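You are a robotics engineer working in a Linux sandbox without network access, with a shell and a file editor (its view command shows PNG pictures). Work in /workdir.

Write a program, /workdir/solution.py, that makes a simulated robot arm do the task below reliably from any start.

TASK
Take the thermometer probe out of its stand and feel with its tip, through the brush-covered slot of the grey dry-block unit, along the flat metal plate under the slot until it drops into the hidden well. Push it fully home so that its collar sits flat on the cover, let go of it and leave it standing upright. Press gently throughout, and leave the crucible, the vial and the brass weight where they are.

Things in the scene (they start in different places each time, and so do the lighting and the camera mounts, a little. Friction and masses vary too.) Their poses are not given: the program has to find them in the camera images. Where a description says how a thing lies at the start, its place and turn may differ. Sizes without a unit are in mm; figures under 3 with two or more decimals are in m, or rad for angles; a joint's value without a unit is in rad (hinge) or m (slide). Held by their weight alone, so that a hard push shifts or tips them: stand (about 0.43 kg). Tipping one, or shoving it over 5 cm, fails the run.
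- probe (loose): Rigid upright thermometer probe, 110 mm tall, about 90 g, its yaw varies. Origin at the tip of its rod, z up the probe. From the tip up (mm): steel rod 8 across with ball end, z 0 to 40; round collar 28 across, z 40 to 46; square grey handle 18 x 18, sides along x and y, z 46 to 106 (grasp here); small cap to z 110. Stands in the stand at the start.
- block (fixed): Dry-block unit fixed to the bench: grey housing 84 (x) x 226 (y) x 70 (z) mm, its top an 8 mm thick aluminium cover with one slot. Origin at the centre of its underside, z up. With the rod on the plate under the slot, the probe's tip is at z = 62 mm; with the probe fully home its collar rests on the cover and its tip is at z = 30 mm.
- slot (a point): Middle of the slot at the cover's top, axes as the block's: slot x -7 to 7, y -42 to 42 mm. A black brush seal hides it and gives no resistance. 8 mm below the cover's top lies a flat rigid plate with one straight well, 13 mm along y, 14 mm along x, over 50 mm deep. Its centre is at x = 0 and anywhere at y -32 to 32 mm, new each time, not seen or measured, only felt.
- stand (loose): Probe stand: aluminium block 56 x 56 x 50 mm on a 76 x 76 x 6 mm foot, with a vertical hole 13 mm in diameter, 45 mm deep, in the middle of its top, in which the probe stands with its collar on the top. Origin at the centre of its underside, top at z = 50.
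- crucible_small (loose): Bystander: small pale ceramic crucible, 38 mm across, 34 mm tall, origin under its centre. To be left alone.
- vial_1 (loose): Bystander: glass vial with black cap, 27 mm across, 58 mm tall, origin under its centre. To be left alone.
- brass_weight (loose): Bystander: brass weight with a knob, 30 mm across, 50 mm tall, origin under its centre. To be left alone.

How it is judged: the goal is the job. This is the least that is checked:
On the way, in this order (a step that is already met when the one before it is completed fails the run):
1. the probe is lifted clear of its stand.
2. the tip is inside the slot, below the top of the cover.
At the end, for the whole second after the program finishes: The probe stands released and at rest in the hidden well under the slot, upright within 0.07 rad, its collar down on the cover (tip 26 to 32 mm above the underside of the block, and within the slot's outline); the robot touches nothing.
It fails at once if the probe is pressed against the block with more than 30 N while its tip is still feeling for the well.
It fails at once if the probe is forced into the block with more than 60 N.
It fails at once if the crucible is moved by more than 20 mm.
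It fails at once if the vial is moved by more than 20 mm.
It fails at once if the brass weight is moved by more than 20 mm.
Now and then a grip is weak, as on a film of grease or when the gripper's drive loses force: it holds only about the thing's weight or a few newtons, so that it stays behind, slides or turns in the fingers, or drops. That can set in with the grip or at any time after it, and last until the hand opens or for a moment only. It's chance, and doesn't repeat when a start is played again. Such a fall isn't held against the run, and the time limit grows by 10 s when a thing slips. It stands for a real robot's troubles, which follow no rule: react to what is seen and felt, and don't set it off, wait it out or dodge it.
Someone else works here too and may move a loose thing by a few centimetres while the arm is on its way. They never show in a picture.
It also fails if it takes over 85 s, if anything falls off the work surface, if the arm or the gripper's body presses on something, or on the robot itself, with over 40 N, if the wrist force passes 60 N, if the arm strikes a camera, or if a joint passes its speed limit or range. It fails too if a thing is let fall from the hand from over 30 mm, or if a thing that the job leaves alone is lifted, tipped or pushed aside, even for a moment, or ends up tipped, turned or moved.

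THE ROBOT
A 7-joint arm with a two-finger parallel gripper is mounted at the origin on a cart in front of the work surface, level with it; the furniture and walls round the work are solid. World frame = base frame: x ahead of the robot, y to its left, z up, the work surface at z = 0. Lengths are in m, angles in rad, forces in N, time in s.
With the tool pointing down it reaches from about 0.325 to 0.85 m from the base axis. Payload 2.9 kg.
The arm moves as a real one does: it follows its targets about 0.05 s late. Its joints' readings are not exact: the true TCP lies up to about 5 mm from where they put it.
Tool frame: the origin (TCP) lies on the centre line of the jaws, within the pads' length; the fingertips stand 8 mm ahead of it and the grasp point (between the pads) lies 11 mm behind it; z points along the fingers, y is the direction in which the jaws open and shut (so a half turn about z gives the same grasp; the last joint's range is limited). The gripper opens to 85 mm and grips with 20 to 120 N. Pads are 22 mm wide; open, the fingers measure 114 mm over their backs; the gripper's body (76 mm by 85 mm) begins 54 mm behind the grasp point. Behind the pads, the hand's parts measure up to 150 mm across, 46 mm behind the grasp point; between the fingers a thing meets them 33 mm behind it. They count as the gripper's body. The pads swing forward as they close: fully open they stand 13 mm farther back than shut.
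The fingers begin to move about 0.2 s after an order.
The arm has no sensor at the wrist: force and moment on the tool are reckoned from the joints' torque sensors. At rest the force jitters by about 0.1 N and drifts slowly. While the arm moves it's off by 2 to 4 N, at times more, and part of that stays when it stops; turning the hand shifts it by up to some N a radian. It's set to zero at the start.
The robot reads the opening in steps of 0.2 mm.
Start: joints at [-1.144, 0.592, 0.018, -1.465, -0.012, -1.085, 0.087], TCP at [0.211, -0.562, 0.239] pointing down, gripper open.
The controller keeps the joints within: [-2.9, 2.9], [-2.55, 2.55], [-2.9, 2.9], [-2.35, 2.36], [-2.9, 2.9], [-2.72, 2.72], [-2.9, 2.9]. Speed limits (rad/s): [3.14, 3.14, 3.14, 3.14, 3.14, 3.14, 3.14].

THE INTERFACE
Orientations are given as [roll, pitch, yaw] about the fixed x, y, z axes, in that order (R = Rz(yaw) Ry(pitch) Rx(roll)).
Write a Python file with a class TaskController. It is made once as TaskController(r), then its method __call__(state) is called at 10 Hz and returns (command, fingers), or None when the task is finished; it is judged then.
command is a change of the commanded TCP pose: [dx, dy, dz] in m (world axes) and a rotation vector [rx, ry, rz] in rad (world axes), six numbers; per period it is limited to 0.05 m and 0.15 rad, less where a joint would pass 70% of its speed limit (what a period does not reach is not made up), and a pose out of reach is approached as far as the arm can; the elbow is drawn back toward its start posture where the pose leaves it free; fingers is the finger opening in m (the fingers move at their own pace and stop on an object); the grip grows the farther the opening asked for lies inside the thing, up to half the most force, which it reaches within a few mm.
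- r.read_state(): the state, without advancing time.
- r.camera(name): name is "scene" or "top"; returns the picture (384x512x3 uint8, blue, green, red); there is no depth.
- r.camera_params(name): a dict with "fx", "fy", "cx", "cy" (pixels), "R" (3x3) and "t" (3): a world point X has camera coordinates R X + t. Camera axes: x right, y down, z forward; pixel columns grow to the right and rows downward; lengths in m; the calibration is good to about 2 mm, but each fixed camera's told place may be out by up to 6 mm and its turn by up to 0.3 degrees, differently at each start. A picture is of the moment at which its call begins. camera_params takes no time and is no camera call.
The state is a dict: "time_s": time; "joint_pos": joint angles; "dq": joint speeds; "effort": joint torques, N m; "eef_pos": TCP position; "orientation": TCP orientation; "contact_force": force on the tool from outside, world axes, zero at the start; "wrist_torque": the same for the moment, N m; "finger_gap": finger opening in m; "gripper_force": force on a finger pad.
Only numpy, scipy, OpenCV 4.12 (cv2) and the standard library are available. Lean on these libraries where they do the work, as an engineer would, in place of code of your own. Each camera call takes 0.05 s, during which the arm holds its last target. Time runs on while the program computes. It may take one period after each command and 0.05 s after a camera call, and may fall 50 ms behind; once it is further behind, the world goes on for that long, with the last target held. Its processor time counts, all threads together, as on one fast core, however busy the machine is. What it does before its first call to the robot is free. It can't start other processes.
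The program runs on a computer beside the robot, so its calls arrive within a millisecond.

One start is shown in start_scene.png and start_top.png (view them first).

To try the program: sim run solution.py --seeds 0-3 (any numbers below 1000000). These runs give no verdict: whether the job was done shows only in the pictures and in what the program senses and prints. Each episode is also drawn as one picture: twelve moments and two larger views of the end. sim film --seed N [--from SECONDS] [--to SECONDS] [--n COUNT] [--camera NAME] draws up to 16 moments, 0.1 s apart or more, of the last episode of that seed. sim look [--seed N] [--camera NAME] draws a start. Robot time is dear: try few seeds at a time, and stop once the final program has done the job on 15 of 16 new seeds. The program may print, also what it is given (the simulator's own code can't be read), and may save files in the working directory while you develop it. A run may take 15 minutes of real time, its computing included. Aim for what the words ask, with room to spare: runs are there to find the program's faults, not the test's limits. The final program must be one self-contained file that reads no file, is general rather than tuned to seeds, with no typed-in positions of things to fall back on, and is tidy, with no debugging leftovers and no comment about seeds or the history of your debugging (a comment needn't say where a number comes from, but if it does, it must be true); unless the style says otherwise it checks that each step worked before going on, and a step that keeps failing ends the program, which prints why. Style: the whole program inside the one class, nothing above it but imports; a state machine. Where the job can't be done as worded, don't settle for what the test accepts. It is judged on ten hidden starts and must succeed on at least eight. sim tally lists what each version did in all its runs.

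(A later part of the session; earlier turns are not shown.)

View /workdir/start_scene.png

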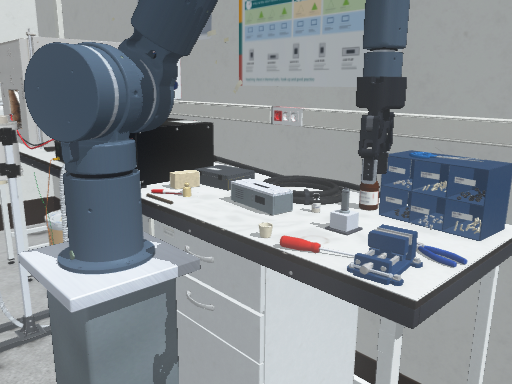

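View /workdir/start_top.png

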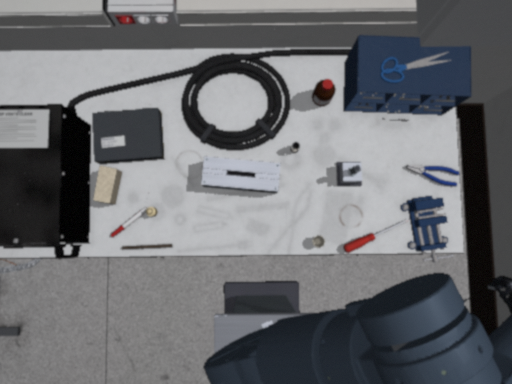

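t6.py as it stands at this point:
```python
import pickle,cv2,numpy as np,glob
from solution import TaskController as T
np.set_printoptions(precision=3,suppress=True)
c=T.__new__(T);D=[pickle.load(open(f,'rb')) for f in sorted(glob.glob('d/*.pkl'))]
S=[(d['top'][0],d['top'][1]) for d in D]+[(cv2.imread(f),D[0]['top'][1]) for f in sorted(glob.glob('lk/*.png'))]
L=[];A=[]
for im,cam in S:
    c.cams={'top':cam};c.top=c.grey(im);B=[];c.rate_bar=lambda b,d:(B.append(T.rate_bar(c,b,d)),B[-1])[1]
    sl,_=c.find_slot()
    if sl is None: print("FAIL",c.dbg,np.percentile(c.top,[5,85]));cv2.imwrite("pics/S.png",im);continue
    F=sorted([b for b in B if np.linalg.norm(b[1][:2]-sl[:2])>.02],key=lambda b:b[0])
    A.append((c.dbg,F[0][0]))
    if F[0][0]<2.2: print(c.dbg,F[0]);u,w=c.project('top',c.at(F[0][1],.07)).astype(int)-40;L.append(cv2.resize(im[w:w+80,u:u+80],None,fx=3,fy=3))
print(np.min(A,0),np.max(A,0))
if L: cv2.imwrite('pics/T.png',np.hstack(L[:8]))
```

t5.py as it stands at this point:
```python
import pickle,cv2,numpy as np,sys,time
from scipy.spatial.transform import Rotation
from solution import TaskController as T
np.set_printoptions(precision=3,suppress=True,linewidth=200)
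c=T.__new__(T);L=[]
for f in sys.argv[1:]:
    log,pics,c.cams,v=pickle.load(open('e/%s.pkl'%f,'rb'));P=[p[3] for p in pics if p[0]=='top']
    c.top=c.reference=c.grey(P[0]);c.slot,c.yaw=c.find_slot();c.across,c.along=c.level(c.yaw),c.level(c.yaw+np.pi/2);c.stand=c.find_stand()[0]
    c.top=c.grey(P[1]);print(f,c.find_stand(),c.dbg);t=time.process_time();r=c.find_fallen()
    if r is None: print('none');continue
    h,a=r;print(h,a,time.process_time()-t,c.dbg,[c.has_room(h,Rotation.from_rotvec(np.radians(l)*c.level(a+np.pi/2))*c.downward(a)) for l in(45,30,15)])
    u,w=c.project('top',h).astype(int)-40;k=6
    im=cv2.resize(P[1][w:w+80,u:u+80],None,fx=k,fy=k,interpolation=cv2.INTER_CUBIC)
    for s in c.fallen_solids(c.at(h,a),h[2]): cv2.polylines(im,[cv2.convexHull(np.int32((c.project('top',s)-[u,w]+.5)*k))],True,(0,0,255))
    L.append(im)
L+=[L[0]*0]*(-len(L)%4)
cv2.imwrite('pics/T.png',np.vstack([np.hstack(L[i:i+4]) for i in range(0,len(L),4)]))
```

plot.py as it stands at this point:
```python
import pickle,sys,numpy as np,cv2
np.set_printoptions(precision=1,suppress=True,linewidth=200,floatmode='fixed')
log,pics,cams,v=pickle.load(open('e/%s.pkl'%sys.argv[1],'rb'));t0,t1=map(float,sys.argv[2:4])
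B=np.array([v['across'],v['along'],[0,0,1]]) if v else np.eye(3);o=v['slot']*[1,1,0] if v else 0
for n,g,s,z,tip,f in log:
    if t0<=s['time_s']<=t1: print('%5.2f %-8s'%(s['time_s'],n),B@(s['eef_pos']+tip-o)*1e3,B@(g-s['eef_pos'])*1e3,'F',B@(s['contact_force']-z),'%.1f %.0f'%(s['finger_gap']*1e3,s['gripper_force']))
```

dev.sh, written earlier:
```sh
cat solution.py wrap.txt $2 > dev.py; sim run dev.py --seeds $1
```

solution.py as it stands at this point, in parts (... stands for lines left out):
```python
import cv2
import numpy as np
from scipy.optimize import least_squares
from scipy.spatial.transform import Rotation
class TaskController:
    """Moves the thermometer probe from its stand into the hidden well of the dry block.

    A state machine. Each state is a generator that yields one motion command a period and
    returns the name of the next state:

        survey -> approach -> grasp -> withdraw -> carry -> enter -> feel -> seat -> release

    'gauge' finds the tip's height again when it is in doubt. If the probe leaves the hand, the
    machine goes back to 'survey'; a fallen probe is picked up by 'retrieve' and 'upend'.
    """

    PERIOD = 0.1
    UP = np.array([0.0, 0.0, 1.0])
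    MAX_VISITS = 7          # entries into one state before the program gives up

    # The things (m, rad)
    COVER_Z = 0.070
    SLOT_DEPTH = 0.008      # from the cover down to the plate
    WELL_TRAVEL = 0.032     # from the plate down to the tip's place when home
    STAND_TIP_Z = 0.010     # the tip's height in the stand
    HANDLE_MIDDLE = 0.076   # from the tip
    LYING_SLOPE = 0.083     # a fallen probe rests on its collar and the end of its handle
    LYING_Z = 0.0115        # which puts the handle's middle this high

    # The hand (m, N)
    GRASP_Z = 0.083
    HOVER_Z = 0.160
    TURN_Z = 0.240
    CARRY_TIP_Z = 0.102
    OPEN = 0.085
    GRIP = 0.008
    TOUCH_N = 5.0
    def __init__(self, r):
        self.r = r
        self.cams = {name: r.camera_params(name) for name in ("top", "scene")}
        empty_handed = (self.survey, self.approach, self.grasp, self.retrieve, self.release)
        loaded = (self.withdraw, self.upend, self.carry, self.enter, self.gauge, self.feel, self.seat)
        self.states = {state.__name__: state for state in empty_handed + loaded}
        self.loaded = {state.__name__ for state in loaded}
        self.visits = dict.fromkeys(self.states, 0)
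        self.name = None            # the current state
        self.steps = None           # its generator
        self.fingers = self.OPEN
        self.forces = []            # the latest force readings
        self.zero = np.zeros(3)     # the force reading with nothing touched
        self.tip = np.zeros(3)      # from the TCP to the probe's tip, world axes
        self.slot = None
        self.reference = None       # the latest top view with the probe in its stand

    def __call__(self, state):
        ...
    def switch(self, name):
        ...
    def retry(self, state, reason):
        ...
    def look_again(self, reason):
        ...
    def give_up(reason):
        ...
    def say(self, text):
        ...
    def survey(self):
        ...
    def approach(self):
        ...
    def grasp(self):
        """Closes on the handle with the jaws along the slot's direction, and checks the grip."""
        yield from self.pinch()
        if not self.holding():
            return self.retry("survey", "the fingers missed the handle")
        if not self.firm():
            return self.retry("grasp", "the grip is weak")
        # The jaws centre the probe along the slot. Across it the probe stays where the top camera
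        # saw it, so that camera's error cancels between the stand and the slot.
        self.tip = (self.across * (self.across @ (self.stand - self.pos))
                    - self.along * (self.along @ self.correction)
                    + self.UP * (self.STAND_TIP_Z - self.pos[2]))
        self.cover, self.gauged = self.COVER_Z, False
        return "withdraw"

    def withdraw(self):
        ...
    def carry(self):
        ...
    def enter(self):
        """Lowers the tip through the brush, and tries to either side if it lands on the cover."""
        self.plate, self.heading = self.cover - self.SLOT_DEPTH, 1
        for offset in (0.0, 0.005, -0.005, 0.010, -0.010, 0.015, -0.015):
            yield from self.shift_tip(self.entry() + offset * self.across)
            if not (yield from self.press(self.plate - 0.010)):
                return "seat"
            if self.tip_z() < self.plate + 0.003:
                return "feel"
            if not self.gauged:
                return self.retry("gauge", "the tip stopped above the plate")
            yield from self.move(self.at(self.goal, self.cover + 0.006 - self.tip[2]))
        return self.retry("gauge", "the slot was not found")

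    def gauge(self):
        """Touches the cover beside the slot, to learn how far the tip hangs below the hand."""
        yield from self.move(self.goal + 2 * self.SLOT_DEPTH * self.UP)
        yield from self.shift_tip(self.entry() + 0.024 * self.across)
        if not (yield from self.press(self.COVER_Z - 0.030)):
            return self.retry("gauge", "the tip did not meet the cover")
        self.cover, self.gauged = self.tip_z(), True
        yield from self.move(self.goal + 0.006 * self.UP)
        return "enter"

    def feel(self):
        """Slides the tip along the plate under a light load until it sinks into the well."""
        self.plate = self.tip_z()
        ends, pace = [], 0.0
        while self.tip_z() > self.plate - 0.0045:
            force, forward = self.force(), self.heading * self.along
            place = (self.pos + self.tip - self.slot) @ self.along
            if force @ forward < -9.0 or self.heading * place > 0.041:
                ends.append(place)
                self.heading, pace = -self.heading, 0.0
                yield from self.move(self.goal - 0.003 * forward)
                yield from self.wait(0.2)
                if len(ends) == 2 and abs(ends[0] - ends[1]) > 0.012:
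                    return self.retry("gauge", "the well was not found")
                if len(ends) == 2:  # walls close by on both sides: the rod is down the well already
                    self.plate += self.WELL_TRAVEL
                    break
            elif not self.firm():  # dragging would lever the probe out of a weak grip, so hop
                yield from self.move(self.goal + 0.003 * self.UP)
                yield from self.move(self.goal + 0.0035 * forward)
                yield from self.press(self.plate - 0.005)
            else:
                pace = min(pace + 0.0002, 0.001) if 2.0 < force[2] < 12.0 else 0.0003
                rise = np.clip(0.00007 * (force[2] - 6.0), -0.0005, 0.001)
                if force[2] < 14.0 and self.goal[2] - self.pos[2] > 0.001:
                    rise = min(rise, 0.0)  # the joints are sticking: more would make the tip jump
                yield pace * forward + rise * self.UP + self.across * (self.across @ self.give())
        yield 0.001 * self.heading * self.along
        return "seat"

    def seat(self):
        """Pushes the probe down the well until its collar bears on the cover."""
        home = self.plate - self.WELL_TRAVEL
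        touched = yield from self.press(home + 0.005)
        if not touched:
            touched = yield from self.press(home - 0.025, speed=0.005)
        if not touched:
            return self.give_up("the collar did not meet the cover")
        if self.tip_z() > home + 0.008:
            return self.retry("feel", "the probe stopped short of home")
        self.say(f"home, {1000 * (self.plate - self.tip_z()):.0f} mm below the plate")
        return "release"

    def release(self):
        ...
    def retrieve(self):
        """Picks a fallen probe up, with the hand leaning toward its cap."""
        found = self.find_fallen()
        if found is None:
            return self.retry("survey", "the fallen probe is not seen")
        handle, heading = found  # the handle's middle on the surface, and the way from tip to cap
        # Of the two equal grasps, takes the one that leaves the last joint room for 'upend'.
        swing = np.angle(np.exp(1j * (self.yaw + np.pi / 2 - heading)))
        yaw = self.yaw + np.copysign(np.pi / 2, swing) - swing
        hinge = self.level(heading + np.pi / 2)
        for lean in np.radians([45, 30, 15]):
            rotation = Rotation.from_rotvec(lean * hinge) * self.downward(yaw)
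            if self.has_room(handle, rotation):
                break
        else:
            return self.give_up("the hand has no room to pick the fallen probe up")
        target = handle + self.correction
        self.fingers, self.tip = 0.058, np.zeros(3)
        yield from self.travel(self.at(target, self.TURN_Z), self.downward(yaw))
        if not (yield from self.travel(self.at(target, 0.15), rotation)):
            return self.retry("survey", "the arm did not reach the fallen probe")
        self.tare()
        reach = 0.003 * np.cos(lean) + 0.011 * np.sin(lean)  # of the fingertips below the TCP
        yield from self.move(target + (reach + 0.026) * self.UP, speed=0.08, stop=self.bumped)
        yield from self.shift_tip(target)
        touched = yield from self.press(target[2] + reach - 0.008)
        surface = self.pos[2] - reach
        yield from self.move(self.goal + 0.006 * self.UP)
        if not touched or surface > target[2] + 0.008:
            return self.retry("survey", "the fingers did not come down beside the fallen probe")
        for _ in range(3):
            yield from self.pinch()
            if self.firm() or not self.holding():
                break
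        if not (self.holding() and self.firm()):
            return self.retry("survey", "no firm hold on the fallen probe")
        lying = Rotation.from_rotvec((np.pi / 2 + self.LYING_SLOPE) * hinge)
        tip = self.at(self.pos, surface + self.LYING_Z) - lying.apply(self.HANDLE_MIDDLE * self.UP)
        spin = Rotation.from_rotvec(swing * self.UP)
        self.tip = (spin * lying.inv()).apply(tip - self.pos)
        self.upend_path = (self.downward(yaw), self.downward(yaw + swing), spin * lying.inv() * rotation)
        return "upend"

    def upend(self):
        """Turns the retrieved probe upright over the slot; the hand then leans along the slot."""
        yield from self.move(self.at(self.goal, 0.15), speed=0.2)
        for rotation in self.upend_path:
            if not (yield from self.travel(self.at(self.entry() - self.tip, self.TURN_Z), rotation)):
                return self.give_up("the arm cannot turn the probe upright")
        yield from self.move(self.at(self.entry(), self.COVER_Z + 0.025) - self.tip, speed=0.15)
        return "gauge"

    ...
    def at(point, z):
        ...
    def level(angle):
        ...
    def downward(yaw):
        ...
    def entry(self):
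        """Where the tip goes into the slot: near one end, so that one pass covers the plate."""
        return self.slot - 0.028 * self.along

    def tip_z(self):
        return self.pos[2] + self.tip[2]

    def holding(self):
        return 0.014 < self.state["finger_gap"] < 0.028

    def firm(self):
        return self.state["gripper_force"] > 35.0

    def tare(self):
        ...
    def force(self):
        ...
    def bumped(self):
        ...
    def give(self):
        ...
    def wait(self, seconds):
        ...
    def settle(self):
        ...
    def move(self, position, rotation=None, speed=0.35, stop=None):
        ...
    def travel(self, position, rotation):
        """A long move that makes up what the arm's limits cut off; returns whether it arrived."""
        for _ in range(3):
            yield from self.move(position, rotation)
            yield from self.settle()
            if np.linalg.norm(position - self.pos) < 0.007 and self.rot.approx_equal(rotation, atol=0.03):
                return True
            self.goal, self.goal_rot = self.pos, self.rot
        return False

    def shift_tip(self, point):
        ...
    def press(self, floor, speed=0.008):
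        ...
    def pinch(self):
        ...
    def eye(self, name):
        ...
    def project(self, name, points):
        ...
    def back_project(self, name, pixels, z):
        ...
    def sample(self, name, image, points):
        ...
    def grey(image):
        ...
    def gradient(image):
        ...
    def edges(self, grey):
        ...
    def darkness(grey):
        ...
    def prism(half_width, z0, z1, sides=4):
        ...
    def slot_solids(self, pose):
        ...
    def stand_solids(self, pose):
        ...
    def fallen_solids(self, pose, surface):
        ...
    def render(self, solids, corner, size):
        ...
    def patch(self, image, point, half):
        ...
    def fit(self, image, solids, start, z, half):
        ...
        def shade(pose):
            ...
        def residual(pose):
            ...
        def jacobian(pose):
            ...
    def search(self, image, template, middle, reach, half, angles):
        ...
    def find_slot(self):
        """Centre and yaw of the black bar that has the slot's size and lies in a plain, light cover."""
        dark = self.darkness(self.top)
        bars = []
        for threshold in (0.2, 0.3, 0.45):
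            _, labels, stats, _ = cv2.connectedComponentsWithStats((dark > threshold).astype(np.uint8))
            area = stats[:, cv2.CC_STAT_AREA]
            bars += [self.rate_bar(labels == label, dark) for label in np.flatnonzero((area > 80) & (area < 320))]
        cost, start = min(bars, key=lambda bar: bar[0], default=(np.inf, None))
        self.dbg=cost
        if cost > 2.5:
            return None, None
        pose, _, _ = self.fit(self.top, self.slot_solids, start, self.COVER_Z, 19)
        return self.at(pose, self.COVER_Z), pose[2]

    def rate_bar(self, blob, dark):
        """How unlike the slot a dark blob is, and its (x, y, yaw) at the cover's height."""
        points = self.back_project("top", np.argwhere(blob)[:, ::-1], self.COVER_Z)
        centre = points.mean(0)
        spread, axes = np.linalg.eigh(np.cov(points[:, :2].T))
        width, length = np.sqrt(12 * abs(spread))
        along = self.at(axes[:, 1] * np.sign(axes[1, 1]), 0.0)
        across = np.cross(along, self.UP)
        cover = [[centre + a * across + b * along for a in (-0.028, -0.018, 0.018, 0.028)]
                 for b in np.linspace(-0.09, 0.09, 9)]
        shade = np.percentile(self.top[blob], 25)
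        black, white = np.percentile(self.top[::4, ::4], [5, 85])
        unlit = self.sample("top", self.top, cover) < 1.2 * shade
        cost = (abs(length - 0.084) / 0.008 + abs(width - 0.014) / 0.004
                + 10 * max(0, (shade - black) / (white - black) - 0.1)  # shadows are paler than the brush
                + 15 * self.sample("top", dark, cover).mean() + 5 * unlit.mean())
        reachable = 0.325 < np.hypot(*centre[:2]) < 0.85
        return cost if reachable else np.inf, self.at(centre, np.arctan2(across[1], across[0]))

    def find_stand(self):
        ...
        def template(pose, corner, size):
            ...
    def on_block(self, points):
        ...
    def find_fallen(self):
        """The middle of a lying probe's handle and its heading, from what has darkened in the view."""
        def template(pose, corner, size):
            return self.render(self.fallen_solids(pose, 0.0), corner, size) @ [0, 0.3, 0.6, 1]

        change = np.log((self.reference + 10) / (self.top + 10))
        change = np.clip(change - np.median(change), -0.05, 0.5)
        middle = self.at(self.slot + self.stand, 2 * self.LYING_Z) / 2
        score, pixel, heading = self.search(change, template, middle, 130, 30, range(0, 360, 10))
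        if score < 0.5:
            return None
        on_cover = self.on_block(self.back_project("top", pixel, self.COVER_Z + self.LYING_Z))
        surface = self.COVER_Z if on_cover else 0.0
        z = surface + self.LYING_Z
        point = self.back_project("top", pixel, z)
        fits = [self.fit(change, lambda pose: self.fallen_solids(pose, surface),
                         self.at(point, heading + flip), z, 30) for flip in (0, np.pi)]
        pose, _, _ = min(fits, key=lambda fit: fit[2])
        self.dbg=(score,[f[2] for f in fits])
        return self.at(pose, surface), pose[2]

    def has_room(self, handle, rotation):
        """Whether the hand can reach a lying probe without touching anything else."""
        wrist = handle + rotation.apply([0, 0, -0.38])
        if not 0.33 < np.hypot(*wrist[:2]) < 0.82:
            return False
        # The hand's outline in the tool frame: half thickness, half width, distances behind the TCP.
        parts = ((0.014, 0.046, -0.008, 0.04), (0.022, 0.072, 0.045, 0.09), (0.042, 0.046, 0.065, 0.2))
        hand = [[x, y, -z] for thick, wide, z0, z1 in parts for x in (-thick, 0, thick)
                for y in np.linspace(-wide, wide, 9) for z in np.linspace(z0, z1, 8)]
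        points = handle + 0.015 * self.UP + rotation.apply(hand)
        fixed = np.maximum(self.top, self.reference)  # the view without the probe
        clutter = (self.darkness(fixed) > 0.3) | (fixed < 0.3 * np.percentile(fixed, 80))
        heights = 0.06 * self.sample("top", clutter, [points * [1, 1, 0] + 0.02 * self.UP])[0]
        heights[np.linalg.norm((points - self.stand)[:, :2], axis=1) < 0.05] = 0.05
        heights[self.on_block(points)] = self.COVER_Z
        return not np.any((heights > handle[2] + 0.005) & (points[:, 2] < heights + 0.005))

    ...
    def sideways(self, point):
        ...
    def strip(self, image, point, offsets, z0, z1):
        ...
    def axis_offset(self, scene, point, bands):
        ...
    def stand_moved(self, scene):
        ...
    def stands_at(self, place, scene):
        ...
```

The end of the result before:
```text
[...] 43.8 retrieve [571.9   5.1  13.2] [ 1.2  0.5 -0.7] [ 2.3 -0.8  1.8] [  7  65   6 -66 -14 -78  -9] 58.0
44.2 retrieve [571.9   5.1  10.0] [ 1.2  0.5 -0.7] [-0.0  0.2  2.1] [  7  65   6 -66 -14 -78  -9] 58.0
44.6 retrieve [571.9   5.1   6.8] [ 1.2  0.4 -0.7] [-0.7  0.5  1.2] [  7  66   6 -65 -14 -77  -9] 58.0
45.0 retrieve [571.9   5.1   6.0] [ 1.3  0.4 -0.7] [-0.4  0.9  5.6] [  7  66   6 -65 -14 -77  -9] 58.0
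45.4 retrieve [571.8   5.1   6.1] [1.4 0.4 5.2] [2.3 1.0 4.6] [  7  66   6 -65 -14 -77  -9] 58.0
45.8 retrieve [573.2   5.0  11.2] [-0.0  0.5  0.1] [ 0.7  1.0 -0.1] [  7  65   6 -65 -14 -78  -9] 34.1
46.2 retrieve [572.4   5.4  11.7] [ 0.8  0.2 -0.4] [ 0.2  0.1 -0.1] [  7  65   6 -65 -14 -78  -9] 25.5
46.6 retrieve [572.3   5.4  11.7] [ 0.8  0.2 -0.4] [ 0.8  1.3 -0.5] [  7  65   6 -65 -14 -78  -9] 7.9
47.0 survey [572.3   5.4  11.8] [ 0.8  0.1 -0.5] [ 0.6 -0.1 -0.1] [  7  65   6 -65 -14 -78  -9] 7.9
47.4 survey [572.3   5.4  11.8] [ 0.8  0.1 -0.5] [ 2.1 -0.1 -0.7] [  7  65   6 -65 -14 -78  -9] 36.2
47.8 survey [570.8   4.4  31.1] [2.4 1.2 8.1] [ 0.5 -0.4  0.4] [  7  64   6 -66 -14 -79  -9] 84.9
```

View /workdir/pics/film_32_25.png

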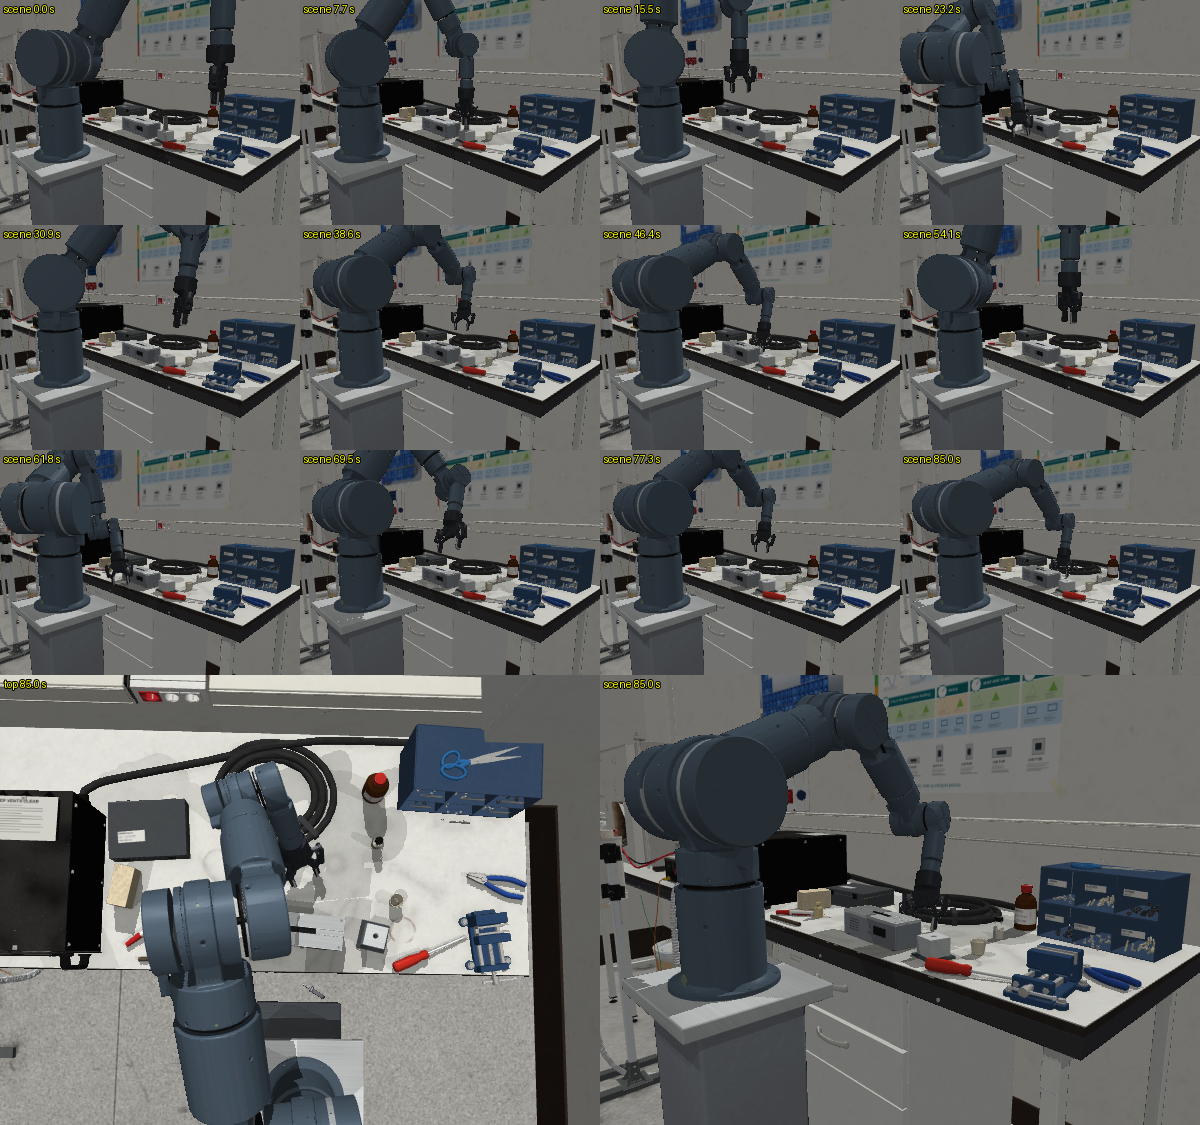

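```bash
cd /workdir; cat > e6.py <<'E'
exec(open('ed.py').read())
rep('feel','''
    def feel(self):
        """Slides the tip along the plate under a light load until it sinks into the well."""
        self.plate = self.tip_z()
        start, pace = self.tip_along(), 0.0
        while self.tip_z() > self.plate - self.SUNK:
            if not self.firm():
                return self.retry("hop", "the grip is too weak to drag the tip")
            force = self.force()
            if force @ self.along < -9.0 or self.tip_along() > 0.040:
                yield from self.move(self.goal - 0.003 * self.along)
                if self.tip_along() - start > 0.008:
                    return self.retry("hop", "the tip slid to the end of the slot")
                yield from self.move(self.goal + self.WELL_TRAVEL * self.UP, speed=0.05)
                return self.retry("gauge", "the tip cannot slide")
            # A sticking joint lets the commanded height run ahead of the real one. Unchecked,
            # that would make the tip jump over the well once the load comes off.
            lead = self.goal[2] - self.pos[2]
            rise = np.clip(0.00007 * (force[2] - 6.0), -0.0005, 0.001)
            if lead > 0.001 and force[2] < 14.0:
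                rise = -lead if force[2] < 3.0 else min(rise, 0.0)
            if 2.0 < force[2] < 12.0:
                pace = min(pace + 0.0002, 0.001)
            elif force[2] > 18.0 or (force[2] <= 2.0 and self.tip_z() > self.plate - 0.0005):
                pace = 0.0
            else:
                pace = 0.0003
            yield pace * self.along + rise * self.UP + self.across * (self.across @ self.give())
        yield 0.001 * self.along
        return "seat"

    def hop(self):
        """Tries the plate point by point: slower than sliding, but it puts no drag on the tip."""
        for heading in (1, -1):
            start = heading * self.tip_along() if heading == 1 else -self.hop_start
            self.hop_start = self.tip_along() if heading == 1 else self.hop_start
        return
''')
rep('hop','''
    def hop(self):
        """Tries the plate point by point: slower than sliding, but it puts no drag on the tip."""
        start, step, end = self.tip_along(), 0.004, 0.037
        for stops in (np.arange(start + step, end, step), np.arange(start - step, -end, -step)):
            for stop in stops:
                yield from self.move(self.at(self.goal, self.plate + 0.002 - self.tip[2]))
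                aim = (self.goal + self.tip - self.slot) @ self.along
                yield from self.move(self.goal + (stop - aim) * self.along, speed=0.04)
                if np.sign(stop - start) * (self.force() @ self.along) < -9.0:  # the slot's end
                    break
                if not (yield from self.press(self.plate - self.SUNK)):
                    return "seat"
        return self.retry("gauge", "the well was not found")
''')
rep('gauge','''
    def gauge(self):
        """Touches the cover beside the slot, to learn how far the tip hangs below the hand."""
        yield from self.move(self.goal + 2 * self.SLOT_DEPTH * self.UP)
        yield from self.shift_tip(self.entry() + 0.024 * self.across)
        if not (yield from self.press(self.COVER_Z - 0.030)):
            return self.give_up("the tip did not meet the cover")
        self.cover, self.gauged = self.tip_z(), True
        yield from self.move(self.goal + 0.006 * self.UP)
        return "enter"
''')
s=s.replace('self.plate, self.heading = self.cover - self.SLOT_DEPTH, 1','self.plate = self.cover - self.SLOT_DEPTH')
s=s.replace('self.feel, self.seat)','self.feel,\n                  self.hop, self.seat)')
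s=s.replace('''    STAND_TIP_Z''','''    SUNK = 0.0045           # this far below the plate, the ball end is inside the well
    STAND_TIP_Z''',1)
s=s.replace('''    def holding(self):''','''    def tip_along(self):
        return (self.pos + self.tip - self.slot) @ self.along

    def holding(self):''')
s=s.replace('(0.022, 0.072, 0.045, 0.09)','(0.020, 0.072, 0.055, 0.09)').replace('(points[:, 2] < heights + 0.005)','(points[:, 2] < heights)')
s=s.replace('''        if score < 0.5:
            return None
''','''        if score < 0.65:
            return None
''')
s=s.replace('''        if not 0.33 < np.hypot(*wrist[:2]) < 0.82:''','''        if not all(0.33 < np.hypot(*point[:2]) < 0.82 for point in (handle, wrist)):''')
s=s.replace('''        if not touched or surface > target[2] + 0.008:
''','''        if not touched:
            return self.give_up("the probe has fallen off the bench")
        if surface > target[2] + 0.008:
''')
s=s.replace('''            return self.retry("survey", "the fallen probe is not seen")''','''            return self.give_up("the fallen probe is not seen on the bench")''')
s=s.replace('self.COVER_Z + 0.025) - self.tip, speed=0.15)','self.COVER_Z + 0.016) - self.tip, speed=0.2)').replace('''        yield from self.move(self.at(self.entry(), self.COVER_Z + 0.016)''','''        yield from self.move(self.at(self.entry(), self.COVER_Z + 0.016)''')
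s=s.replace('''        cost, start = min(bars, key=lambda bar: bar[0], default=(np.inf, None))
        self.dbg=cost
        if cost > 2.5:
            return None, None
''','''        bars = [bar for bar in bars if bar[0] < 2.5]
        if not bars:
            return None, None
        # The shadow of the block's end can have the slot's size too, but it is paler than the brush.
        white = np.percentile(self.top, 85)
        _, _, start = min(bars, key=lambda bar: bar[0] + 10 * bar[1] / white)
        self.dbg=0
''').replace('''        black, white = np.percentile(self.top[::4, ::4], [5, 85])
''','').replace('''                + 10 * max(0, (shade - black) / (white - black) - 0.1)  # shadows are paler than the brush
''','').replace('return cost if reachable else np.inf, self.at','return cost if reachable else np.inf, shade, self.at').replace('How unlike the slot a dark blob is, and its (x, y, yaw)','How unlike the slot a dark blob is, its grey level, and its (x, y, yaw)')
s=s.replace("""    'gauge' finds the tip's height again when it is in doubt. If the probe leaves the hand, the
    machine goes back to 'survey'; a fallen probe is picked up by 'retrieve' and 'upend'.""","""    'gauge' finds the tip's height again when it is in doubt, and 'hop' takes over from 'feel' when
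    sliding fails. If the probe leaves the hand, the machine goes back to 'survey'; a fallen probe
    is picked up by 'retrieve' and 'upend'.""")
save()
E
python3 e6.py; cat > t6.py <<'E'
import pickle,cv2,numpy as np,glob
from solution import TaskController as T
np.set_printoptions(precision=2,suppress=True,linewidth=200)
c=T.__new__(T);D=[pickle.load(open(f,'rb')) for f in sorted(glob.glob('d/*.pkl'))]
S=[(d['top'][0],d['top'][1]) for d in D]+[(cv2.imread(f),D[0]['top'][1]) for f in sorted(glob.glob('lk/*.png'))]
for f in glob.glob('e/[0-9]*.pkl'):
    _,p,cams,_=pickle.load(open(f,'rb'))
    if p: S.append((p[0][3],cams['top']))
A=[]
for im,cam in S:
    c.cams={'top':cam};c.top=c.grey(im);B=[];c.rate_bar=lambda b,d:(B.append(T.rate_bar(c,b,d)),B[-1])[1]
    sl,y=c.find_slot();w=np.percentile(c.top,85);k=lambda b:b[0]+10*b[1]/w
    F=[k(b) for b in B if np.linalg.norm(b[2][:2]-sl[:2])>.02 and b[0]<2.5];G=[b for b in B if np.linalg.norm(b[2][:2]-sl[:2])<.02]
    A.append((min(b[0] for b in G),min(F+[99])-min(map(k,G)),y))
A=np.array(A);print(len(A),A.min(0),A.max(0),np.sort(A[:,1])[:10])
E
export OMP_NUM_THREADS=1; python3 t6.py;  python3 t5.py 3791728583 3791740639 2969958431 2969959203 | grep -v array.*False_
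```

```text
69 [ 0.08  0.82 -0.35] [ 0.8  97.01  0.33] [0.82 1.71 1.94 2.37 2.71 2.97 3.16 3.27 3.52 3.59]
[ 0.628 -0.061  0.   ] 0.8035413198232324 0.15965717000000001 (0.8968843817710876, [np.float64(507.0376656204501), np.float64(580.8623821867059)]) [False, False, True]
[0.486 0.013 0.   ] 4.68690198872428 0.1639721729999999 (0.7201306819915771, [np.float64(849.5826758890662), np.float64(880.8350263827937)]) [False, False, False]
[0.773 0.14  0.   ] 2.5826630865205504 0.1471273260000001 (0.7771293520927429, [np.float64(767.873979681796), np.float64(923.6919702141583)]) [False, False, True]
[0.53  0.055 0.07 ] 1.3707187536733392 0.14774019700000007 (0.9212294220924377, [np.float64(401.6638966936232), np.float64(508.32996671460603)]) [True, True, True]
```

```bash
cd /workdir; cat > e7.py <<'E'
exec(open('ed.py').read())
s=s.replace('''        bars = [bar for bar in bars if bar[0] < 2.5]
        if not bars:
            return None, None
        # The shadow of the block's end can have the slot's size too, but it is paler than the brush.
        white = np.percentile(self.top, 85)
        _, _, start = min(bars, key=lambda bar: bar[0] + 10 * bar[1] / white)
        self.dbg=0
''','''        white = np.percentile(self.top, 85)
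        bars = [(cost + 10 * shade / white, pose) for cost, shade, pose in bars if cost < 2.5]  # blacker is better
        # The shadow of the block's end can have the slot's size too.
        bars = [bar for bar in bars if not any(self.at_block_end(bar[1], pose) for _, pose in bars)]
        if not bars:
            return None, None
        _, start = min(bars, key=lambda bar: bar[0])
        self.dbg=0
''')
s=s.replace('''    def rate_bar(''','''    def at_block_end(self, point, slot_pose):
        across, along, _ = Rotation.from_euler("z", -slot_pose[2]).apply(self.at(point - slot_pose, 0.0))
        return abs(across) < 0.03 and 0.10 < abs(along) < 0.14

    def rate_bar(''')
save()
E
python3 e7.py; export OMP_NUM_THREADS=1; python3 t6.py
cat > weak.txt <<'E'
_B2=TaskController
class TaskController(_B2):
    on=False
    def __call__(s,st):
        o=super().__call__(st)
        if s.name=='enter' and s.tip_z()<.075 and not s.on: s.on=True;s.gap=st['finger_gap']+.0012
        if s.name in('release','survey'): s.on=False
        if o is not None and s.on:
            s.gap+=np.clip((st['gripper_force']-2.0)*.00002,-.00003,.0003)
            return o[0],s.gap
        return o
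E
(bash dev.sh 22-23 drop.txt; bash dev.sh 26-27 drop.txt; bash dev.sh 6-6 weak.txt) | grep -v -e drawn
```

```text
69 [ 0.08  0.82 -0.35] [ 0.8  97.01  0.33] [0.82 1.71 1.94 2.37 2.71 2.97 3.16 3.27 3.52 3.59]
seed 22: ran (14.97 s, 0.97 s of it while the program computed)
  peaks (forces smoothed over 0.04 s; joint_speed as a share of its limit): {'wrist_N': 4.52, 'joint_speed': 0.2}
  printed:
    LOG 3970990421
      0.0 s  survey
      0.2 s  approach
      6.3 s  grasp
      8.0 s  withdraw
      9.6 s  carry
     10.1 s  the probe has slipped out of the hand
     10.1 s  survey
     12.9 s  retrieve
     12.9 s  giving up: the hand has no room to pick the fallen probe up
seed 23: ran (61.63 s, 0.97 s of it while the program computed)
  peaks (forces smoothed over 0.04 s; joint_speed as a share of its limit): {'wrist_N': 37.25, 'joint_speed': 0.35}
  printed:
    LOG 3970973311
      0.0 s  survey
      0.2 s  approach
      5.4 s  grasp
      7.2 s  withdraw
      8.8 s  carry
      9.5 s  the probe has slipped out of the hand
      9.5 s  survey
     11.7 s  retrieve
     26.0 s  upend
     33.7 s  gauge
     42.3 s  enter
     46.2 s  feel
     54.1 s  seat
     58.3 s  home, 31 mm below the plate
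     58.3 s  release
     60.2 s  done
2 run
seed 26: ran (66.3 s, 1.05 s of it while the program computed)
  peaks (forces smoothed over 0.04 s; joint_speed as a share of its limit): {'wrist_N': 17.71, 'joint_speed': 0.52}
  printed:
    LOG 4016077102
      0.0 s  survey
      0.2 s  approach
      6.0 s  grasp
      7.8 s  withdraw
      9.4 s  carry
     10.8 s  enter
     10.9 s  the probe has slipped out of the hand
     10.9 s  survey
     14.2 s  retrieve
     28.9 s  upend
     38.5 s  gauge
     44.1 s  enter
     50.5 s  feel
     58.9 s  seat
     63.0 s  home, 31 mm below the plate
     63.0 s  release
     64.8 s  done
seed 27: ran (13.85 s, 1.05 s of it while the program computed)
  peaks (forces smoothed over 0.04 s; joint_speed as a share of its limit): {'wrist_N': 5.78, 'joint_speed': 0.21}
  printed:
    LOG 4016077137
      0.0 s  survey
      0.2 s  approach
      5.2 s  grasp
      7.0 s  withdraw
      8.6 s  carry
      9.3 s  the probe has slipped out of the hand
      9.3 s  survey
     11.8 s  retrieve
     11.8 s  giving up: the hand has no room to pick the fallen probe up
2 run
seed 6: ran (27.35 s, 0.45 s of it while the program computed)
  peaks (forces smoothed over 0.04 s; joint_speed as a share of its limit): {'wrist_N': 4.42, 'joint_speed': 0.18}
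  printed:
    LOG 4076482591
      0.0 s  survey
      0.2 s  approach
      5.7 s  grasp
      7.5 s  withdraw
      9.1 s  carry
     10.4 s  enter
     17.9 s  seat
     25.9 s  giving up: the collar did not meet the cover
1 run
```

```bash
cd /workdir; export OMP_NUM_THREADS=1; python3 plot.py 4076482591 13.5 27 | awk 'NR%3==0'; python3 t5.py 3970990421 4016077137 4016077102 3970973311| grep -v array.*False_; python3 - <<'E'
import pickle,numpy as np
np.set_printoptions(precision=1,suppress=True,linewidth=200,floatmode='fixed')
log=pickle.load(open('e/3970973311.pkl','rb'))[0]
for n,g,s,z,tip,f in log:
    if np.linalg.norm(s['contact_force']-z)>16 or 22.5<s['time_s']<26.5: print('%.1f'%s['time_s'],n,s['eef_pos']*1e3,(g-s['eef_pos'])*1e3,s['contact_force']-z,'%.1f'%(s['finger_gap']*1e3))
E
ls -t pics | head -8
```

View /workdir/pics/T.png

```text
13.75 enter    [ -1.1 -28.6  84.3] [ 1.1  0.6 -0.7] F [ 1.3 -0.0  0.0] 17.2 59
14.05 enter    [ -1.1 -28.6  81.9] [ 1.1  0.6 -0.7] F [ 0.1  0.1 -0.5] 17.2 59
14.35 enter    [ -1.1 -28.6  79.5] [ 1.1  0.6 -0.7] F [ 0.8  2.0 -0.2] 17.2 59
14.65 enter    [ -1.1 -28.6  77.1] [ 1.1  0.6 -0.7] F [-0.0  0.3  1.3] 17.2 59
14.95 enter    [ -1.1 -28.6  74.7] [ 1.1  0.6 -0.7] F [0.0 1.3 1.0] 17.2 59
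15.25 enter    [ -1.0 -28.6  72.4] [ 1.0  0.6 -0.8] F [1.1 0.7 2.2] 18.8 0
15.55 enter    [ -1.1 -28.6  69.9] [ 1.1  0.6 -0.7] F [0.1 0.8 1.5] 19.2 0
15.85 enter    [ -1.1 -28.6  67.5] [ 1.1  0.6 -0.7] F [ 2.2  1.6 -0.3] 19.2 0
16.15 enter    [ -1.2 -28.6  65.1] [ 1.2  0.6 -0.7] F [-0.8  0.2  2.3] 19.2 0
16.45 enter    [ -1.1 -28.6  62.7] [ 1.1  0.6 -0.7] F [ 0.6 -0.4  2.3] 19.0 0
16.75 enter    [ -1.1 -28.6  60.3] [ 1.1  0.6 -0.7] F [ 1.6 -1.3  0.7] 19.0 0
17.05 enter    [ -1.1 -28.5  57.9] [ 1.1  0.5 -0.7] F [1.3 0.3 0.5] 18.8 0
17.35 enter    [ -1.2 -28.5  55.5] [ 1.2  0.5 -0.7] F [0.6 1.8 0.3] 18.8 0
17.65 enter    [ -1.2 -28.5  53.1] [ 1.2  0.5 -0.7] F [-0.7  1.4 -0.2] 18.6 0
17.95 seat     [ -1.2 -28.5  50.7] [ 1.2  0.5 -0.7] F [0.1 1.4 0.1] 18.6 0
18.25 seat     [ -1.2 -28.5  48.3] [ 1.2  0.5 -0.7] F [-0.3  1.2  2.4] 18.4 0
18.55 seat     [ -1.2 -28.5  46.0] [ 1.2  0.5 -0.8] F [0.8 0.2 2.4] 18.4 0
18.85 seat     [ -1.2 -28.5  43.6] [ 1.2  0.5 -0.8] F [-0.4 -0.7 -0.4] 18.2 0
19.15 seat     [ -1.2 -28.5  41.2] [ 1.2  0.5 -0.8] F [1.3 1.7 1.1] 18.2 0
19.45 seat     [ -1.2 -28.5  38.8] [ 1.2  0.5 -0.8] F [1.2 0.2 2.0] 18.2 0
19.75 seat     [ -1.2 -28.5  36.5] [ 1.2  0.5 -0.9] F [ 0.9 -0.0  3.1] 18.0 0
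20.05 seat     [ -1.3 -28.6  34.1] [ 1.3  0.6 -0.6] F [0.4 2.7 1.1] 18.0 0
20.35 seat     [ -1.2 -28.5  32.8] [ 1.2  0.5 -0.8] F [-0.7  1.0  0.9] 17.8 0
20.65 seat     [ -1.0 -29.4  31.2] [ 1.0  1.4 -0.7] F [ 0.2 -0.6  1.4] 17.8 0
20.95 seat     [ -1.2 -28.4  29.5] [ 1.2  0.4 -0.5] F [-0.0  0.5 -0.2] 17.6 0
21.25 seat     [ -1.2 -28.4  28.1] [ 1.2  0.4 -0.6] F [1.0 0.3 0.8] 17.6 0
21.55 seat     [ -1.2 -28.5  26.6] [ 1.2  0.5 -0.6] F [-0.6  0.7  1.5] 17.4 0
21.85 seat     [ -1.1 -28.5  25.1] [ 1.1  0.5 -0.6] F [0.9 0.9 0.6] 17.4 0
22.15 seat     [ -1.2 -28.5  23.6] [ 1.2  0.5 -0.6] F [-0.7  1.7  1.6] 17.2 0
22.45 seat     [ -1.2 -28.5  22.1] [ 1.2  0.5 -0.6] F [-1.0  0.3  0.7] 17.2 0
22.75 seat     [ -1.2 -28.5  20.6] [ 1.2  0.5 -0.6] F [-0.0  1.3 -1.0] 17.2 0
23.05 seat     [ -1.2 -28.5  19.1] [ 1.2  0.5 -0.6] F [-0.1  0.5  2.1] 17.0 0
23.35 seat     [ -1.2 -28.5  17.6] [ 1.2  0.5 -0.6] F [-0.7 -1.3  1.9] 17.0 0
23.65 seat     [ -1.0 -29.2  16.2] [ 1.0  1.2 -0.7] F [ 0.4 -0.1  1.7] 16.8 0
23.95 seat     [ -1.1 -29.2  14.7] [ 1.1  1.2 -0.7] F [ 0.3 -0.8 -0.8] 16.8 0
24.25 seat     [ -1.1 -28.4  13.0] [ 1.1  0.4 -0.5] F [ 0.4 -0.8  1.1] 16.6 0
24.55 seat     [ -1.1 -28.5  11.5] [ 1.1  0.5 -0.5] F [ 0.4 -0.5  0.4] 16.6 0
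24.85 seat     [ -1.1 -28.5  10.1] [ 1.1  0.5 -0.6] F [-0.3 -0.7  2.3] 16.4 0
25.15 seat     [ -1.1 -28.5   8.6] [ 1.1  0.5 -0.6] F [-0.2  0.8  2.4] 16.4 0
25.45 seat     [ -1.1 -28.6   7.1] [ 1.1  0.6 -0.6] F [0.5 2.2 1.8] 16.2 0
25.75 seat     [ -1.1 -28.6   5.6] [ 1.1  0.6 -0.6] F [0.4 0.3 1.1] 16.2 0
[ 0.618 -0.046  0.   ] 0.9423218150687322 0.16556561300000006 (0.8910417556762695, [np.float64(486.76736678984093), np.float64(583.4067718594255)]) [False, False, False]
[ 0.452 -0.081  0.   ] 1.6761972688085824 0.18316538000000016 (0.9240885972976685, [np.float64(280.6252907192418), np.float64(424.3480011819013)]) [False, False, False]
[0.576 0.162 0.   ] 3.7262851154566943 0.16929224599999992 (0.8949147462844849, [np.float64(433.5299869144277), np.float64(619.8688268132903)]) [False, True, True]
[ 0.523 -0.136  0.   ] 1.4781978236283198 0.16738065499999966 (0.7626068592071533, [np.float64(788.8338214491453), np.float64(829.1815834130297)]) [False, False, True]
22.6 retrieve [ 519.2 -132.7   12.5] [ 1.2  0.5 -0.7] [-0.9  0.5 -0.0] 58.0
22.7 retrieve [ 519.3 -132.7   11.7] [ 1.2  0.5 -0.7] [-2.0 -0.3  0.4] 58.0
22.8 retrieve [ 519.2 -132.7   10.9] [ 1.2  0.5 -0.7] [-1.8  0.3 -0.9] 58.0
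22.9 retrieve [ 519.3 -132.7   10.1] [ 1.2  0.5 -0.7] [-0.4  1.1 -0.2] 58.0
23.0 retrieve [ 519.2 -132.7    9.3] [ 1.2  0.5 -0.7] [-1.1  2.0 -1.0] 58.0
23.1 retrieve [ 519.2 -132.7    8.5] [ 1.2  0.5 -0.7] [-0.3  1.4 -0.3] 58.0
23.2 retrieve [ 519.2 -132.7    7.7] [ 1.2  0.5 -0.7] [ 0.0  1.2 -0.3] 58.0
23.3 retrieve [ 519.3 -132.7    6.9] [ 1.2  0.5 -0.7] [-0.9 -0.4  0.4] 58.0
23.4 retrieve [ 519.3 -132.7    6.1] [ 1.2  0.5 -0.7] [-1.1  0.9 -0.5] 58.0
23.5 retrieve [ 519.2 -132.7    5.3] [ 1.2  0.5 -0.7] [-0.6  1.7  0.3] 58.0
23.6 retrieve [ 519.3 -132.7    4.5] [ 1.2  0.5 -0.7] [-1.0  0.7  1.4] 58.0
23.7 retrieve [ 519.3 -132.8    4.2] [ 1.1  0.6 -1.3] [-2.1  4.1 11.2] 58.0
23.8 retrieve [ 519.3 -132.8    4.2] [ 1.0  0.8 -1.1] [-2.0  4.7 14.3] 58.0
23.9 retrieve [ 519.3 -132.8    4.2] [ 0.9  1.0 -0.8] [-1.6  2.1 11.6] 58.0
24.0 retrieve [ 519.3 -132.8    4.3] [ 0.9  1.0 -0.7] [-0.9  0.7  9.8] 58.0
24.1 retrieve [ 519.3 -132.8    4.3] [0.9 1.0 0.9] [-0.7  0.7  9.1] 58.0
24.2 retrieve [ 519.3 -132.8    4.3] [0.9 1.0 3.7] [-0.4  1.5  7.8] 58.0
24.3 retrieve [ 519.3 -132.8    4.4] [0.9 1.1 5.2] [0.1 1.7 5.7] 58.0
24.4 retrieve [ 519.2 -132.8    4.4] [1.0 1.1 5.2] [0.4 1.5 4.9] 58.0
24.5 retrieve [ 519.3 -132.8    4.4] [0.9 1.0 5.2] [0.7 0.5 3.8] 58.0
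24.6 retrieve [ 520.2 -132.9    6.4] [0.0 1.2 3.2] [-2.2  5.4 21.9] 44.9
24.7 retrieve [ 520.4 -133.3    7.7] [-0.2  1.6  1.9] [-3.0  5.6 21.0] 34.5
24.8 retrieve [ 520.4 -133.3    7.8] [-0.2  1.6  1.8] [-2.1  4.2 19.9] 34.3
24.9 retrieve [ 520.4 -133.3    7.8] [-0.2  1.6  1.8] [-2.7  4.6 20.6] 34.3
25.0 retrieve [ 520.4 -133.3    7.7] [-0.2  1.6  1.9] [-2.5  4.5 21.1] 34.3
25.1 retrieve [ 520.7 -133.5    8.0] [-0.6  1.7  1.6] [-2.3  4.7 27.3] 30.3
25.2 retrieve [ 520.6 -133.6    8.2] [-0.4  1.9  1.4] [-4.1  6.7 31.2] 25.9
25.3 retrieve [ 520.5 -133.8    8.5] [-0.3  2.1  1.1] [-3.2  5.8 31.1] 21.6
25.4 retrieve [ 520.7 -134.0    8.7] [-0.5  2.3  0.9] [-2.7  6.5 32.3] 17.4
25.5 retrieve [ 520.7 -134.0    8.7] [-0.5  2.3  0.9] [-4.1  9.2 37.5] 16.8
25.6 retrieve [ 520.7 -134.0    8.7] [-0.5  2.2  0.9] [-4.4  8.6 36.4] 16.8
25.7 retrieve [ 520.7 -134.0    8.7] [-0.5  2.2  0.9] [-4.1  7.9 36.2] 16.8
25.8 retrieve [ 520.7 -134.0    8.7] [-0.5  2.2  0.9] [-4.4  8.0 36.4] 16.8
25.9 retrieve [ 520.7 -134.0    8.7] [-0.5  2.2  0.9] [-4.4  8.0 36.6] 16.8
26.0 upend [ 520.7 -134.0    8.7] [-0.5  2.2  0.9] [-4.4  8.1 36.7] 16.8
26.1 upend [ 520.6 -133.9    8.9] [-0.4  2.2  3.9] [ 0.1  0.3 17.8] 16.8
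26.2 upend [ 517.8 -132.9   11.1] [ 2.3  1.2 10.7] [-1.8  0.5 -3.1] 16.8
26.3 upend [ 517.5 -132.0   22.8] [ 2.7  0.2 12.4] [-1.8  0.4 -4.9] 16.8
26.4 upend [ 518.3 -131.9   41.2] [ 1.9  0.2 10.6] [ 0.4  0.1 -2.9] 16.8
26.5 upend [ 518.3 -131.5   60.9] [ 1.9 -0.3  9.3] [-2.5 -0.8 -0.7] 16.8
47.3 feel [454.2   7.7 123.4] [2.1 3.2 2.4] [-0.7 -3.8 15.8] 16.8
47.4 feel [454.2   7.8 123.4] [2.2 3.4 3.1] [-0.8 -3.1 16.5] 16.8
47.5 feel [454.3   8.0 123.4] [2.2 3.4 3.8] [ 0.0 -2.6 17.1] 16.8
T.png
film_37_6.png
film_36_27.png
film_36_26.png
film_34_23.png
film_34_22.png
part_1_25.png
S.png
```

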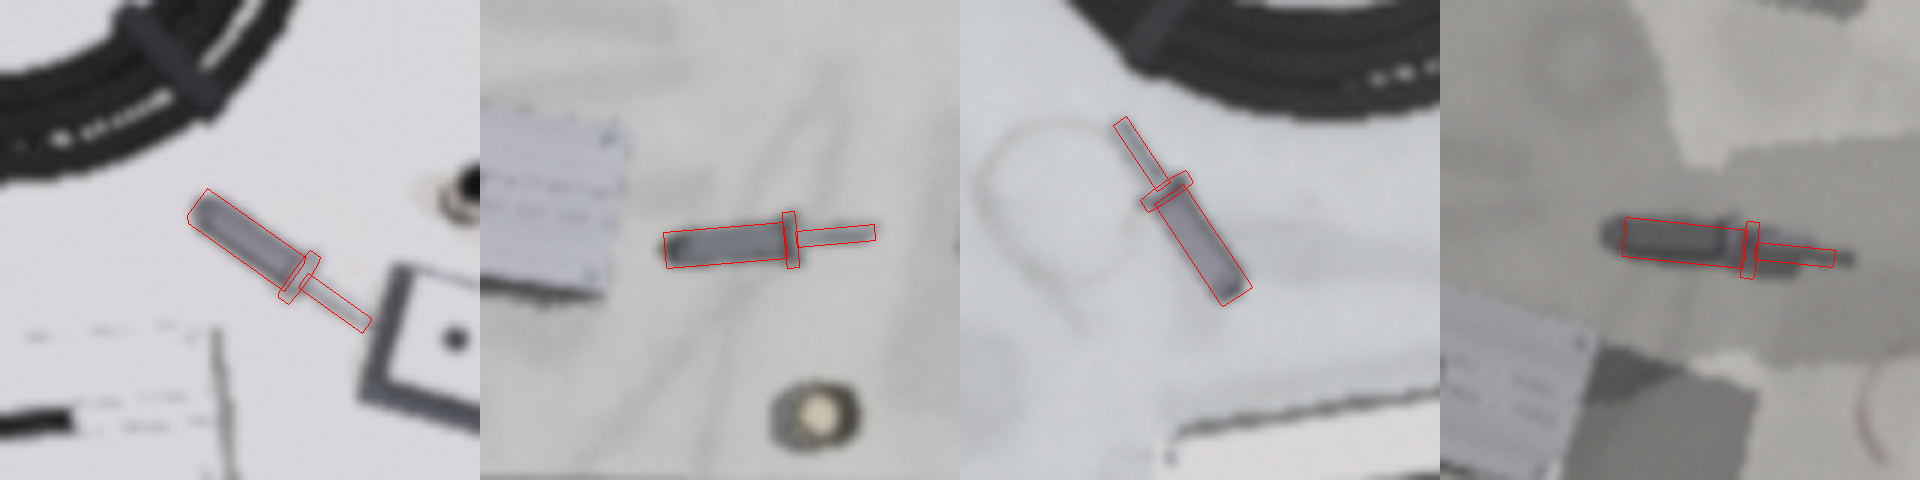

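```bash
cd /workdir; cat > e8.py <<'E'
exec(open('ed.py').read())
s=re.sub(r' *self\.dbg ?=.*\n','',s)
s=s.replace('reach = 0.003 * np.cos(lean)','reach = 0.001 * np.cos(lean)')
s=s.replace('''        yield from self.move(self.goal + 0.006 * self.UP)
        if not touched:
            return self.give_up("the probe has fallen off the bench")
''','''        yield from self.move(self.goal + 0.018 * self.UP)
        if not touched:
            return self.give_up("the probe has fallen off the bench")
''').replace('''        for _ in range(3):
            yield from self.pinch()
''','''        swing_room = 0.002 + 0.007 * np.cos(lean)  # the pads swing forward as they close
        yield from self.move(self.at(self.goal, surface + reach + swing_room), speed=0.02)
        yield from self.settle()
        for _ in range(3):
            yield from self.pinch()
''')
save()
E
python3 e8.py
cat > weak.txt <<'E'
_B2=TaskController
class TaskController(_B2):
    on=False
    def __call__(s,st):
        o=super().__call__(st)
        if s.name=='feel' and s.tip_along()>-.022: s.on=True
        if s.name in('release','survey'): s.on=False
        if o is not None and s.on: return o[0],0.0179
        return o
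E
(bash dev.sh 7-7 weak.txt; bash dev.sh 23-23 drop.txt; bash dev.sh 28-29 drop.txt) | grep -v -e drawn
```

```text
seed 7: ran (27.39 s, 0.44 s of it while the program computed)
  peaks (forces smoothed over 0.04 s; joint_speed as a share of its limit): {'wrist_N': 14.68, 'joint_speed': 0.21}
  printed:
    LOG 4144887252
      0.0 s  survey
      0.2 s  approach
      6.0 s  grasp
      7.7 s  withdraw
      9.3 s  carry
     11.0 s  enter
     16.9 s  feel
     19.0 s  the grip is too weak to drag the tip
     19.0 s  hop
     20.5 s  seat
     24.0 s  home, 30 mm below the plate
     24.0 s  release
     25.9 s  done
1 run
seed 23: ran (64.03 s, 0.98 s of it while the program computed)
  peaks (forces smoothed over 0.04 s; joint_speed as a share of its limit): {'wrist_N': 12.35, 'joint_speed': 0.35}
  printed:
    LOG 4174947448
      0.0 s  survey
      0.2 s  approach
      5.4 s  grasp
      7.1 s  withdraw
      8.7 s  carry
      9.4 s  the probe has slipped out of the hand
      9.4 s  survey
     11.6 s  retrieve
     27.1 s  upend
     34.8 s  gauge
     43.4 s  enter
     47.2 s  feel
     56.8 s  seat
     60.7 s  home, 31 mm below the plate
     60.7 s  release
     62.6 s  done
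1 run
seed 28: ran (14.85 s, 0.95 s of it while the program computed)
  peaks (forces smoothed over 0.04 s; joint_speed as a share of its limit): {'wrist_N': 7.65, 'joint_speed': 0.25}
  printed:
    LOG 4219602730
      0.0 s  survey
      0.2 s  approach
      6.1 s  grasp
      7.8 s  withdraw
      9.4 s  carry
     10.1 s  the probe has slipped out of the hand
     10.1 s  survey
     12.8 s  retrieve
     12.8 s  giving up: the hand has no room to pick the fallen probe up
seed 29: ran (15.38 s, 0.88 s of it while the program computed)
  peaks (forces smoothed over 0.04 s; joint_speed as a share of its limit): {'wrist_N': 5.28, 'joint_speed': 0.21}
  printed:
    LOG 4219568935
      0.0 s  survey
      0.2 s  approach
      5.7 s  grasp
      7.5 s  withdraw
      9.1 s  carry
     10.6 s  the probe has slipped out of the hand
     10.6 s  survey
     13.4 s  retrieve
     13.4 s  giving up: the fallen probe is not seen on the bench
2 run
```

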